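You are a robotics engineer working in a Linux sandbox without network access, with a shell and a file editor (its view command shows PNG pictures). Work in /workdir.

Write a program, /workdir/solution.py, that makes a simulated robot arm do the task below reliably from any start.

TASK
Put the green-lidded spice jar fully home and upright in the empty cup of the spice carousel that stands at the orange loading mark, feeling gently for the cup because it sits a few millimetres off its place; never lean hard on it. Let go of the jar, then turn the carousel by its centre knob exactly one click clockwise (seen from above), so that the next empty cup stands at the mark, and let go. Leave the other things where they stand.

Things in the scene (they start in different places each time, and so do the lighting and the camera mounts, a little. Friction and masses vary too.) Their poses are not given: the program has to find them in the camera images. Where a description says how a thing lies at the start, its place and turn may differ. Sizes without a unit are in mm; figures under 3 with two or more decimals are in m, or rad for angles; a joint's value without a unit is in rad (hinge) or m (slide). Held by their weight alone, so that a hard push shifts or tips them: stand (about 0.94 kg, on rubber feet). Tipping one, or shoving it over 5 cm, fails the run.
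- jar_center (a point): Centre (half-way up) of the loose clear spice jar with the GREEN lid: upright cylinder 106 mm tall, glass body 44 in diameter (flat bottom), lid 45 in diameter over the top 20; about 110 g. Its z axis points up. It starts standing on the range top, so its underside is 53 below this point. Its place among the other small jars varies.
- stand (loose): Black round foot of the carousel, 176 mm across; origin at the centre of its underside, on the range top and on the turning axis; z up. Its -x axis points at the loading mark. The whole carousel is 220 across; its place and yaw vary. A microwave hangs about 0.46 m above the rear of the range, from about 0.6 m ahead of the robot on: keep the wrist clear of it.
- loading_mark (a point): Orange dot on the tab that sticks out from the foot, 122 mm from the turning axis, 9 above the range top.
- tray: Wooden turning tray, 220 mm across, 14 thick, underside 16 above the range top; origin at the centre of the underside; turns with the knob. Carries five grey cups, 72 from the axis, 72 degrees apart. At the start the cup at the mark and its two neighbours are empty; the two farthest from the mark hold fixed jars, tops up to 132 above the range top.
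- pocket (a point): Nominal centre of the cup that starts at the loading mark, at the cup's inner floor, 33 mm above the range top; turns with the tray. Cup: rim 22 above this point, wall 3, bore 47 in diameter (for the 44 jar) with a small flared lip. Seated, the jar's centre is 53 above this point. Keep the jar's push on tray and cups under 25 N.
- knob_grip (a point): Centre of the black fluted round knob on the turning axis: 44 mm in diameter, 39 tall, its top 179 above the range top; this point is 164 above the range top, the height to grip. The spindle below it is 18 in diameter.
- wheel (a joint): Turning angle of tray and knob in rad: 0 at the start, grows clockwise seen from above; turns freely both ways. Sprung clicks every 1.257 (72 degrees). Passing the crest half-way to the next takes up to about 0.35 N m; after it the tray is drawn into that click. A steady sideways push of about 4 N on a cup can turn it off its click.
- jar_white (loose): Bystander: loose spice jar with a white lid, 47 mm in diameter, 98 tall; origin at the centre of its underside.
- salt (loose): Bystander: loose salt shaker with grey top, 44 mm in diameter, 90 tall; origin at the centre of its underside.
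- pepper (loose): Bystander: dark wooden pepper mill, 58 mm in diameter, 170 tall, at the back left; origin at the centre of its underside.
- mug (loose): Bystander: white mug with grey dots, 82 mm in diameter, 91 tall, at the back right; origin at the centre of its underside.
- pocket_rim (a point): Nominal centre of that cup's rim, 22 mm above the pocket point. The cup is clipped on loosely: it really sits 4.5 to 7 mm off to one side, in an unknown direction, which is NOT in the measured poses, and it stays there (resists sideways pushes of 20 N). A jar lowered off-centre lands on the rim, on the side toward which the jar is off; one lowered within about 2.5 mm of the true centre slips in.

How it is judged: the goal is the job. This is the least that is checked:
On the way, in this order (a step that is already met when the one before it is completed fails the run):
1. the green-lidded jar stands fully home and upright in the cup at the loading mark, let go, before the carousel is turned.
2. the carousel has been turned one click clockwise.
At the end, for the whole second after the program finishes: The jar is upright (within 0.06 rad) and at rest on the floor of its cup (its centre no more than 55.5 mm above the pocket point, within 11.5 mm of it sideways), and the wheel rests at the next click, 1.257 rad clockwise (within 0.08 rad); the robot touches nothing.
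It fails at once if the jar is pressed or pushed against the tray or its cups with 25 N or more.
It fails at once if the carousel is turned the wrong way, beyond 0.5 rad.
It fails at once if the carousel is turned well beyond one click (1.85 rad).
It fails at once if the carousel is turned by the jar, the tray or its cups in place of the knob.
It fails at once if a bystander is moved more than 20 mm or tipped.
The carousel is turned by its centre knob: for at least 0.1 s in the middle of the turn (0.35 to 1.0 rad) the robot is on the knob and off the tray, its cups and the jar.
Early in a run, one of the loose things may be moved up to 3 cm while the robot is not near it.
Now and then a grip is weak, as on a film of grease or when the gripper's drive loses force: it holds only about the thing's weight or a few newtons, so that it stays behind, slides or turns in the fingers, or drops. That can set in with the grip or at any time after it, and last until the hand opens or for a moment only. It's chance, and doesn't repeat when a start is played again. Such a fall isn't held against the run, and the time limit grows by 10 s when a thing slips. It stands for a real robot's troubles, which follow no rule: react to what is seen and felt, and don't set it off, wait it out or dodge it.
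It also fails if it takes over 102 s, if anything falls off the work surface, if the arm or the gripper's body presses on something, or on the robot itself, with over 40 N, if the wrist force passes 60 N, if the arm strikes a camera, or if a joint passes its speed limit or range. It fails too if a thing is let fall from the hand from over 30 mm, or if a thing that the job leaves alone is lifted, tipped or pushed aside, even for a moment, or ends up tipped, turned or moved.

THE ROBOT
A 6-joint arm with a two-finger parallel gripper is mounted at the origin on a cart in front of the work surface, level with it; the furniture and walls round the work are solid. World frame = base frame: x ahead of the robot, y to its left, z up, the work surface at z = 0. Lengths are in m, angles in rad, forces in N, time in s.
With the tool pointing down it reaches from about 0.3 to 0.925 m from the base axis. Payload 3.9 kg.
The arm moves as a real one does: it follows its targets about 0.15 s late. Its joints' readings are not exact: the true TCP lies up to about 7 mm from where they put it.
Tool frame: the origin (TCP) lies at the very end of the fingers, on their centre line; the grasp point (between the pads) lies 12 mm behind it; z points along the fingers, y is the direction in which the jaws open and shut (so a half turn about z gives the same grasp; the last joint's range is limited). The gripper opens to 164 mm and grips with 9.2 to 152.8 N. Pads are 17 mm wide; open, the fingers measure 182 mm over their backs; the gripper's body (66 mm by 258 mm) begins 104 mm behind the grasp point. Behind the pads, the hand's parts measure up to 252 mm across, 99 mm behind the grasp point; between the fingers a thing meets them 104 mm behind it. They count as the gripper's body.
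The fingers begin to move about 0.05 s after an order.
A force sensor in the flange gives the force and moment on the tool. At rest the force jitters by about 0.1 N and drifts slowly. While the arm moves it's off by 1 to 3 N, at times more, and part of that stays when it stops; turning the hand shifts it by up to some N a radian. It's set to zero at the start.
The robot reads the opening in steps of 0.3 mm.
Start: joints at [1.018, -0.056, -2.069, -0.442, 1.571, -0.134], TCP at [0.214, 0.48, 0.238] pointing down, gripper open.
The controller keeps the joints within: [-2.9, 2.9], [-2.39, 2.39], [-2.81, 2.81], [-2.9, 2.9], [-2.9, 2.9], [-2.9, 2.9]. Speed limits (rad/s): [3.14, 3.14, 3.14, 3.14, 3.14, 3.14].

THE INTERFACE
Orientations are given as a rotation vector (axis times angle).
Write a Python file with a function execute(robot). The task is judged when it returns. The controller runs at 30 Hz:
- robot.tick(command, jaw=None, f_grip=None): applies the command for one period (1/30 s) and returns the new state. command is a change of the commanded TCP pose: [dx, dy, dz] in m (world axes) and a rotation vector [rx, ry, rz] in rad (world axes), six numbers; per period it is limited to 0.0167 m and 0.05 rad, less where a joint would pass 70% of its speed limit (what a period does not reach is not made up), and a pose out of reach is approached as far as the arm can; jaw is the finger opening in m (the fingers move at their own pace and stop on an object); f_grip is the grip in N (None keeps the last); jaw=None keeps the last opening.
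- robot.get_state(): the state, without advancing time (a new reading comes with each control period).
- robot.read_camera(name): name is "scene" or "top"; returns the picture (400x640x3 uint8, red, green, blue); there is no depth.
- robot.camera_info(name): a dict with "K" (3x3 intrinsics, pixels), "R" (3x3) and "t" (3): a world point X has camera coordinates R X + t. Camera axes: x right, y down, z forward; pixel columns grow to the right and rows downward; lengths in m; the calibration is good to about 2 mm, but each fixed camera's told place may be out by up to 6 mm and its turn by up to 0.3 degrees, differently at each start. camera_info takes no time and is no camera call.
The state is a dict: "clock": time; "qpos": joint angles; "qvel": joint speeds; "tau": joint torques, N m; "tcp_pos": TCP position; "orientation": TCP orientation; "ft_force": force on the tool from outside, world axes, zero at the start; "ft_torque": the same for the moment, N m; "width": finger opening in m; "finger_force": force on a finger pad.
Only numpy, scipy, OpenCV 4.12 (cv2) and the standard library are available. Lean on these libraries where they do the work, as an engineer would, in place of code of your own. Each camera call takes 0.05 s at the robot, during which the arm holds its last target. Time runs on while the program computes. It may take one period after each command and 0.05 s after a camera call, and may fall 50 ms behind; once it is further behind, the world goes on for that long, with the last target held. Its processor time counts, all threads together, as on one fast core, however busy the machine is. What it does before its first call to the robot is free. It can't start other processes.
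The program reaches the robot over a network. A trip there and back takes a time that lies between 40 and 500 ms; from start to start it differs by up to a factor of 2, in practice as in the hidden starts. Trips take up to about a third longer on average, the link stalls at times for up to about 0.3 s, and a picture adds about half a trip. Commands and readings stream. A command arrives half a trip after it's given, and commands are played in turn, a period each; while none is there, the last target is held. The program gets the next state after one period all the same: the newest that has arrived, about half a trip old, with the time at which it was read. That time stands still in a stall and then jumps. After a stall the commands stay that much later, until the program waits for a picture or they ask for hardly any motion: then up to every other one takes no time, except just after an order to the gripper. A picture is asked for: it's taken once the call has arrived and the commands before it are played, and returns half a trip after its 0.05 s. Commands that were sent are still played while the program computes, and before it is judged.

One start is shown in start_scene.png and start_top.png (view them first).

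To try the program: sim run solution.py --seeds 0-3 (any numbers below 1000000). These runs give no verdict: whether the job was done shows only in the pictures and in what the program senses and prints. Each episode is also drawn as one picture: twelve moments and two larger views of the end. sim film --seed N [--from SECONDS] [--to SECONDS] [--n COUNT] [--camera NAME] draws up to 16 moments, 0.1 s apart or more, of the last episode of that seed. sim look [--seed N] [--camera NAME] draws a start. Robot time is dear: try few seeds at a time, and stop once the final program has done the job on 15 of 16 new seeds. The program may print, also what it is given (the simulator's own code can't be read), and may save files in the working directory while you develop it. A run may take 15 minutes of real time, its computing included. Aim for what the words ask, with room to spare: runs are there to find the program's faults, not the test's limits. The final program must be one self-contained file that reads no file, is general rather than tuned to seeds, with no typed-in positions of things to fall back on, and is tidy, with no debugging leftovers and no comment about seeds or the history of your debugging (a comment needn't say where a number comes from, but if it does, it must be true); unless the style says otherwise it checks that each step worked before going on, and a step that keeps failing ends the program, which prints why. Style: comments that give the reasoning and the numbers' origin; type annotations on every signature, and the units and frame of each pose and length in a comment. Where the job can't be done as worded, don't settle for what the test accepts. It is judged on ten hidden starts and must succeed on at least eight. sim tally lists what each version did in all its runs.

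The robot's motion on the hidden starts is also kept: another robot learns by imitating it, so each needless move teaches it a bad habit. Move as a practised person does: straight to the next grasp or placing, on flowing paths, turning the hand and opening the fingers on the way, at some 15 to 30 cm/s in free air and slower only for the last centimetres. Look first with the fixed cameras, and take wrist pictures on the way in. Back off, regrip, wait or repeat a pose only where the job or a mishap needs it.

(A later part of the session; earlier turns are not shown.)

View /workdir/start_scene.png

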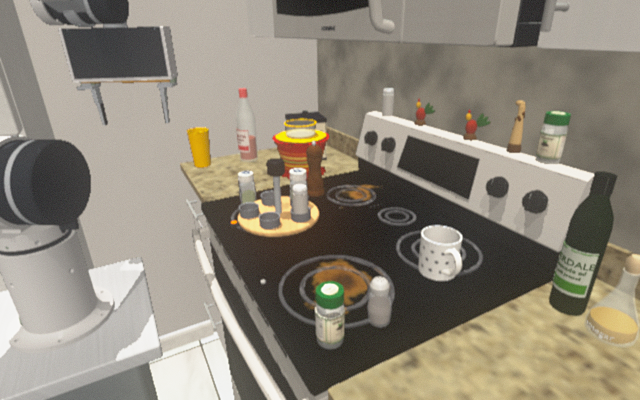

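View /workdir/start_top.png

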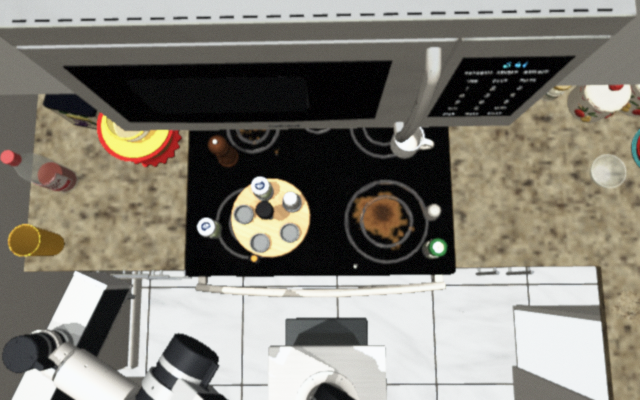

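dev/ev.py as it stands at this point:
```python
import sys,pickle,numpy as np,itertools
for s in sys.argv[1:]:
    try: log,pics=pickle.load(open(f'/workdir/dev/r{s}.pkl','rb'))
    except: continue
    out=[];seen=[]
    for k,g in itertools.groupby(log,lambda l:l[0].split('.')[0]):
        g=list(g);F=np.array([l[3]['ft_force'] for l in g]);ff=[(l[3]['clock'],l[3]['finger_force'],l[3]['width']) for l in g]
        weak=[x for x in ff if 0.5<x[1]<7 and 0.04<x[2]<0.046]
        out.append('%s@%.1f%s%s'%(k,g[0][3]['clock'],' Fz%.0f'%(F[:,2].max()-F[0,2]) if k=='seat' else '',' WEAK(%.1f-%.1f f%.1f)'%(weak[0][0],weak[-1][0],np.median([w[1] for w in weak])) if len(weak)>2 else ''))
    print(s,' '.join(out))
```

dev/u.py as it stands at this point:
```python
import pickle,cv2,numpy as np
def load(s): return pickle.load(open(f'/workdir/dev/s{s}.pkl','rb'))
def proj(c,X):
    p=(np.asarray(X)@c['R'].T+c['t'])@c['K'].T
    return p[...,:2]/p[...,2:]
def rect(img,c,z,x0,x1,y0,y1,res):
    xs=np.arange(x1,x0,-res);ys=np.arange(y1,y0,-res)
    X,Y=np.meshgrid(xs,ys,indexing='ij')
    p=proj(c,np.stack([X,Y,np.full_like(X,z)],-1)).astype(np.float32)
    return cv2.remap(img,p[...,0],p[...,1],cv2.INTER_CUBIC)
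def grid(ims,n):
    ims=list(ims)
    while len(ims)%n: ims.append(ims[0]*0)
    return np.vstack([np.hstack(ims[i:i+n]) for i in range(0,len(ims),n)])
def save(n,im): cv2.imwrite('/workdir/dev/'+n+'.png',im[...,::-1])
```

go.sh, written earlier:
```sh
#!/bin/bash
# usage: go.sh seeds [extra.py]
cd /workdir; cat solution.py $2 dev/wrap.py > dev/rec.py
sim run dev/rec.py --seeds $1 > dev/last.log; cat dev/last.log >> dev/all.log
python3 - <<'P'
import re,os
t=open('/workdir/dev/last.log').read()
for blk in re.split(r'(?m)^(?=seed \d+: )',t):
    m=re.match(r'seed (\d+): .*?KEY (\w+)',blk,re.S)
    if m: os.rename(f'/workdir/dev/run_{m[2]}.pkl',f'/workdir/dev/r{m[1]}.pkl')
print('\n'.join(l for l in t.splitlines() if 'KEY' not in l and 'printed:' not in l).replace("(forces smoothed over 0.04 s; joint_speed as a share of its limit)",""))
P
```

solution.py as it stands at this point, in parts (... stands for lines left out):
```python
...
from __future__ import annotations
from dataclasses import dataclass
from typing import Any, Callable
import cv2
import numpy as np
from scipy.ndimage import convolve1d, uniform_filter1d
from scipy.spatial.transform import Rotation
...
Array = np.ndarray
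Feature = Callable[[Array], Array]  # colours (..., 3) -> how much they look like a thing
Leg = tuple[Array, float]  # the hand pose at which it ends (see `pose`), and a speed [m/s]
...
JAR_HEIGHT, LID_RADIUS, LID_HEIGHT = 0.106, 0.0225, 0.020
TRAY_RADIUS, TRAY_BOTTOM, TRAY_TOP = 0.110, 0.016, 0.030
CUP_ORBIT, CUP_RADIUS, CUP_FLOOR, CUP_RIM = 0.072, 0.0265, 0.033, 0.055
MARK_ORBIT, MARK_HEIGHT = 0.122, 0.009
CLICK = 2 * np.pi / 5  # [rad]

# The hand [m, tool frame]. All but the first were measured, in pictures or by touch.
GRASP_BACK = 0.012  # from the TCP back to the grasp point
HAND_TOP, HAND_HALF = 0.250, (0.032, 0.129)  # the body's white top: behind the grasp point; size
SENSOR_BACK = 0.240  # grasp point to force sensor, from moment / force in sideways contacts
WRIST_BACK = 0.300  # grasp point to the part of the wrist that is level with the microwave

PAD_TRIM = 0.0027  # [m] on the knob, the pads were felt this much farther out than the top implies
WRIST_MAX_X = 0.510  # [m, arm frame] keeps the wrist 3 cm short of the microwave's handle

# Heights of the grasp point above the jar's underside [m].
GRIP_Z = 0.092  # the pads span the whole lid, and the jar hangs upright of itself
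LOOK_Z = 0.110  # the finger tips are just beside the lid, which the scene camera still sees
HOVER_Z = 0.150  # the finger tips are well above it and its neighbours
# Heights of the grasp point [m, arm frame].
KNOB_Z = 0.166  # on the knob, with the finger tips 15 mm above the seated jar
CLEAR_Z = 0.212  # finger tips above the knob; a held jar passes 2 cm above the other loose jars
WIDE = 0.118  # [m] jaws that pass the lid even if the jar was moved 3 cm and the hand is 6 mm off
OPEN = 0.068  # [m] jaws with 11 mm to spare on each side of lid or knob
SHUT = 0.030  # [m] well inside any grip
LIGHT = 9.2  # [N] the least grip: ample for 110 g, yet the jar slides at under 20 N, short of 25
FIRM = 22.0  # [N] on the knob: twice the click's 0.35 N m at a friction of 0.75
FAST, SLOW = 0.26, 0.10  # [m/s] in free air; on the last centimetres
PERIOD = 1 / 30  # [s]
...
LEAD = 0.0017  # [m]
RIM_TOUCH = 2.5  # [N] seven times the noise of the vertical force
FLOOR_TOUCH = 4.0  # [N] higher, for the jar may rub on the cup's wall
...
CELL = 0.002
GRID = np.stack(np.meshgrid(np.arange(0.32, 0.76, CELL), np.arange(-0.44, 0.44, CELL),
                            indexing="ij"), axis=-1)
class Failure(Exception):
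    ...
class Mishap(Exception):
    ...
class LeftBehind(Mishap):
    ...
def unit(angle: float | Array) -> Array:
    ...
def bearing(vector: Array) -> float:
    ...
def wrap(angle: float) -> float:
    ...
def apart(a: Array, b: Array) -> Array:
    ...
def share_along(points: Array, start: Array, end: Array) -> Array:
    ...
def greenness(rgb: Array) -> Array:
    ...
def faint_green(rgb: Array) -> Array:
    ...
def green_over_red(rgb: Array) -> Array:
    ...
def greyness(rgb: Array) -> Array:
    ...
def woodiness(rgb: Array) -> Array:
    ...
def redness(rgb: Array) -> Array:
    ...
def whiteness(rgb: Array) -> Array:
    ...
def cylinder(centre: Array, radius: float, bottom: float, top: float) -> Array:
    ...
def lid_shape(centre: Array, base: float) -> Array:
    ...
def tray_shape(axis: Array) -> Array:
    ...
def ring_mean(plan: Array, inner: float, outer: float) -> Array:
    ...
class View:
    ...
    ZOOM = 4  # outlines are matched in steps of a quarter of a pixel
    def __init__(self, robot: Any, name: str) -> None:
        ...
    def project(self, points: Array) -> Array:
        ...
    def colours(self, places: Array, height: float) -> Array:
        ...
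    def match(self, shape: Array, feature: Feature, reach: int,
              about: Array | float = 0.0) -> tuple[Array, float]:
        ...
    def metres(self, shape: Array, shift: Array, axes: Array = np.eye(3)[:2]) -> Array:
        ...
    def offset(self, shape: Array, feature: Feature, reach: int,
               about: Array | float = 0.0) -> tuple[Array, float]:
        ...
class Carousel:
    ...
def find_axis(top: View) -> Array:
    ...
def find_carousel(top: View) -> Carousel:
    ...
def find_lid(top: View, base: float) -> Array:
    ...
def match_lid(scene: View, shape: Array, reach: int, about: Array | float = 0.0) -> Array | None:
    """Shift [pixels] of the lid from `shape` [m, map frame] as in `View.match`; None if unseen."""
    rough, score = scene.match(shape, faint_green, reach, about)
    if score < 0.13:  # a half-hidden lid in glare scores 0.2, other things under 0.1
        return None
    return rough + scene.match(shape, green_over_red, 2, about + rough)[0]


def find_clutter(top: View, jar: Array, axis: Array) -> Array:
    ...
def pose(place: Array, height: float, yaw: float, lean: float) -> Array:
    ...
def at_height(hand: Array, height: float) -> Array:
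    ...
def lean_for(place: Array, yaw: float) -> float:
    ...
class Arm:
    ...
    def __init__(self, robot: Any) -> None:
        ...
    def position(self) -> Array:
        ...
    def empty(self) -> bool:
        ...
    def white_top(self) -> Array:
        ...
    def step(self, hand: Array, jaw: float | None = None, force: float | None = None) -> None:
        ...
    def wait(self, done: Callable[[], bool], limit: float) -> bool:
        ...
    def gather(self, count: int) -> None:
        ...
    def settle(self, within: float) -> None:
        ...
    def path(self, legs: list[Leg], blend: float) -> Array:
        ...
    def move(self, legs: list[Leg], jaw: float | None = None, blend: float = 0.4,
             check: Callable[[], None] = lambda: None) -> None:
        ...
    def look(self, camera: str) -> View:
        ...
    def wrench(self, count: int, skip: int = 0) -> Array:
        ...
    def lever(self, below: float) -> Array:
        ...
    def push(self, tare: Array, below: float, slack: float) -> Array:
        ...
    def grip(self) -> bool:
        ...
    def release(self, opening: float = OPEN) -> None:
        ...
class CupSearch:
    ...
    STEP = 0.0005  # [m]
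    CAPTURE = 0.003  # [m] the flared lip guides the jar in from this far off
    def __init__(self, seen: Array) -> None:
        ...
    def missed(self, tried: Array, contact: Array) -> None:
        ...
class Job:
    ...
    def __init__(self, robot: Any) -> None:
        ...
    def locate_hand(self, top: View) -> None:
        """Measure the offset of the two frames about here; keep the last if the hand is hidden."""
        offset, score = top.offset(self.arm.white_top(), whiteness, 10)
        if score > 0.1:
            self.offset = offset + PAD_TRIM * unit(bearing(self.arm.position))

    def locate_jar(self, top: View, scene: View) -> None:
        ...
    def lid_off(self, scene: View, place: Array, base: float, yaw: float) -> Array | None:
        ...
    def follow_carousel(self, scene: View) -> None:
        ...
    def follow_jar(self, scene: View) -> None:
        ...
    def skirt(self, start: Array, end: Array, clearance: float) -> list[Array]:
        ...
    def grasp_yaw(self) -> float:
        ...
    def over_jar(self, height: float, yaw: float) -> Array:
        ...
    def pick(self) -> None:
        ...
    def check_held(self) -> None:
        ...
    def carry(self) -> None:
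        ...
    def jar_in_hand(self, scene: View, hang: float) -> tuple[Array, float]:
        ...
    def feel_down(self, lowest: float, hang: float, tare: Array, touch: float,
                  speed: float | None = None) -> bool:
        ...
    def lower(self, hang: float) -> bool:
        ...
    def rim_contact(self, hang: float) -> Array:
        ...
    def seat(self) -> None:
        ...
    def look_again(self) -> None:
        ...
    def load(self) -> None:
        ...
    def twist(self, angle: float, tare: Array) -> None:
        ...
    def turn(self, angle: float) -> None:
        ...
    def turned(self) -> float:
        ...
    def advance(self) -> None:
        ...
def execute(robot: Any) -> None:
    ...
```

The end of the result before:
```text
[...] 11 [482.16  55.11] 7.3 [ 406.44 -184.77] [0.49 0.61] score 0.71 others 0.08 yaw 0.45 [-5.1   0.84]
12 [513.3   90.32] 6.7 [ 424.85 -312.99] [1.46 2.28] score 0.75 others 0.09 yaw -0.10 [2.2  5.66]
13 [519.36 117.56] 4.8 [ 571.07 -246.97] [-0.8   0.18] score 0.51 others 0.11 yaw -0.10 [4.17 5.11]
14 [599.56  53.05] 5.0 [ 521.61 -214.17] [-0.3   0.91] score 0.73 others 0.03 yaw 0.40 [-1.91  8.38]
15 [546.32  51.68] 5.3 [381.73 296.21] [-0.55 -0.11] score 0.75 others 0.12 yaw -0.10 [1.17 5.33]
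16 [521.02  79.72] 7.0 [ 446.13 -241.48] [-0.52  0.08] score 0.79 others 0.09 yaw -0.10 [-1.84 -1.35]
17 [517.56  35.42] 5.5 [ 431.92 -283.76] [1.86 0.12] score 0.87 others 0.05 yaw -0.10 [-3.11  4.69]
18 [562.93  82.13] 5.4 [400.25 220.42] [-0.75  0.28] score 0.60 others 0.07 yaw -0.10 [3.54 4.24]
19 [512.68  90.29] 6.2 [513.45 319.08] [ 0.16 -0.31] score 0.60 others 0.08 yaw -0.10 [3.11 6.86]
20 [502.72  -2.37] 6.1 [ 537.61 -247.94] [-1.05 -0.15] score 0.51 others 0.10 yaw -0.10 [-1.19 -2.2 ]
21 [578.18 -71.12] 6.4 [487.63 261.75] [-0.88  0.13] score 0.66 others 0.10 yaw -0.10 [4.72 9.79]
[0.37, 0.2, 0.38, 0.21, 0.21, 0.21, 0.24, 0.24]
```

```bash
cd /workdir; python3 - <<'E'
t=open('solution.py').read()
def rep(a,b,n=1):
    global t
    assert t.count(a)==n,(a,t.count(a)); t=t.replace(a,b)
rep("if score < 0.13:  # a half-hidden lid in glare scores 0.2, other things under 0.1","if score < 0.16:  # a half-hidden lid in glare scores 0.2, the other jars up to 0.14")
rep("PAD_TRIM = 0.0027  # [m] on the knob, the pads were felt this much farther out than the top implies\n","# On the knob, the pads were felt this much farther ahead than the white top implies.\nPAD_TRIM = np.array([0.0027, 0.0])  # [m, arm frame]\n")
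rep("offset + PAD_TRIM * unit(bearing(self.arm.position))","offset + PAD_TRIM")
open('solution.py','w').write(t)
E
dev/go.sh 12-14 dev/x_diag.py; dev/go.sh 7 dev/x_diag.py;  dev/go.sh 2 dev/x_diag.py; dev/go.sh 21 dev/x_diag.py; python3 dev/ev.py 12 13 14 7 2 21
```

```text
seed 12: ran (21.1 s, 0.11 s of it while the program computed)
  peaks : {'wrist_N': 19.15, 'joint_speed': 0.41}
    The jar has been moved by 23 mm.
      inhand [-1.4  0.3] 92.8 
      stop True -0.6 yield [-1. -1.]
      inhand [-0.8  0.2] 93.0 
      knob yield [-0.3 -2. ] endF [-12.2  -2.8  13. ] max 19.6 lean 0.0
    Done: the jar is seated and the carousel is turned by 1.25 rad.
seed 13: ran (21.5 s, 0.1 s of it while the program computed)
  peaks : {'wrist_N': 8.81, 'joint_speed': 0.42}
    The carousel has been moved by 25 mm.
      inhand [-1.2  0.2] 92.3 
      stop True 0.4 yield [-1.1 -0.7]
      inhand [ 0.6 -0.1] 92.4 
      knob yield [-0.  -0.9] endF [-0.9 -0.3  3.7] max 8.6 lean 0.06
    Done: the jar is seated and the carousel is turned by 1.27 rad.
seed 14: ran (18.97 s, 0.11 s of it while the program computed)
  peaks : {'wrist_N': 12.86, 'joint_speed': 0.39}
    The carousel has been moved by 16 mm.
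      inhand [0.6 0.1] 92.3 
      stop True -0.0 yield [-0.1 -0.5]
      inhand [1.  0.2] 92.0 
      knob yield [-0.4 -0.8] endF [-4.9 -0.1  6.5] max 14.3 lean 0.3
    Done: the jar is seated and the carousel is turned by 1.26 rad.
seed 12 drawn, picture: /workdir/pics/film_40_12.png
seed 13 drawn, picture: /workdir/pics/film_40_13.png
seed 14 drawn, picture: /workdir/pics/film_40_14.png
3 run
seed 7: ran (19.77 s, 0.09 s of it while the program computed)
  peaks : {'wrist_N': 12.55, 'joint_speed': 0.4}
    The carousel has been moved by 24 mm.
      inhand [-0.4  0.1] 92.7 
      stop True -0.4 yield [-0.1 -1.2]
      inhand [-0.1  0. ] 92.9 
      knob yield [-0.5 -2.1] endF [-9.4 -6.9  9.2] max 15.7 lean 0.03
    Done: the jar is seated and the carousel is turned by 1.26 rad.
seed 7 drawn, picture: /workdir/pics/film_41_7.png
1 run
seed 2: ran (21.03 s, 0.1 s of it while the program computed)
  peaks : {'wrist_N': 9.86, 'joint_speed': 0.42}
    The carousel has been moved by 28 mm.
      inhand [-0.3  0.1] 92.4 
      stop True 0.0 yield [ 0.  -0.8]
      inhand [ 0.6 -0.1] 92.2 
      knob yield [-0.  -1.8] endF [-6.  -2.6  0.7] max 7.2 lean 0.01
    Done: the jar is seated and the carousel is turned by 1.27 rad.
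seed 2 drawn, picture: /workdir/pics/film_42_2.png
1 run
seed 21: ran (19.2 s, 0.1 s of it while the program computed)
  peaks : {'wrist_N': 15.35, 'joint_speed': 0.44}
    The carousel has been moved by 21 mm.
      inhand [-0.5  0.1] 89.2 
      stop True 3.1 yield [-1.5 -0.1]
      inhand [ 0.8 -0.2] 90.7 
      knob yield [-0.9  0.5] endF [-3.  -5.2  2.1] max 15.4 lean 0.34
    Done: the jar is seated and the carousel is turned by 1.24 rad.
seed 21 drawn, picture: /workdir/pics/film_43_21.png
1 run
12 pick@0.5 carry@6.3 seat@8.7 Fz11 turn@13.9 turned@19.5
13 pick@0.6 carry@6.1 seat@8.7 Fz6 turn@14.1 turned@19.8
14 pick@0.5 carry@5.6 seat@7.3 Fz9 turn@12.0 turned@17.2
7 pick@0.4 carry@5.5 seat@8.1 Fz10 turn@12.9
2 pick@0.6 carry@6.0 seat@8.0 Fz9 turn@13.5 turned@19.2
21 pick@0.6 carry@4.2 seat@6.2 Fz8 turn@11.1 turned@17.6
```

```bash
cd /workdir; cat > dev/plot.py <<'E'
import sys,pickle,numpy as np,cv2
from u import *
ims=[]
for s in sys.argv[1:]:
    log,pics=pickle.load(open(f'r{s}.pkl','rb'))
    T=np.array([l[3]['tcp_pos'] for l in log]);c=np.array([l[3]['clock'] for l in log])
    im=rect(pics[0][1],pics[0][2],0.05,0.18,0.72,-0.42,0.52,0.0015).copy()
    col={'pick':(255,255,0),'carry':(0,255,0),'seat':(255,0,0),'turn':(0,200,255)}
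    for l,p in zip(log,T): cv2.circle(im,(int((0.52-p[1])/0.0015),int((0.72-p[0])/0.0015)),1,col.get(l[0].split('.')[0],(255,0,255)),-1)
    g=np.full((220,im.shape[1],3),255,np.uint8);k=np.r_[True,np.diff(c)>0];c=c[k];T=T[k]
    v=np.linalg.norm(T[2:]-T[:-2],axis=1)/(c[2:]-c[:-2]);X=c*g.shape[1]/22
    for t in range(22): cv2.line(g,(int(t*g.shape[1]/22),0),(int(t*g.shape[1]/22),220),(225,225,225))
    cv2.polylines(g,[np.c_[X[1:-1],215-v*600].astype(np.int32)],0,(255,0,0));cv2.polylines(g,[np.c_[X,260-T[:,2]*1000].astype(np.int32)],0,(0,0,255))
    cv2.putText(g,s,(5,15),0,0.6,(0,0,0));ims.append(np.vstack([im,g]))
save('b',grid(ims,3))
E
cd dev; python3 plot.py 12 13 14 7 2 21; cd ..; sim film --seed 14 --from 11 --to 18.5 --n 16
```

View /workdir/dev/b.png

View /workdir/pics/film_40_14.png

```text
picture: /workdir/pics/part_2_14.png
```

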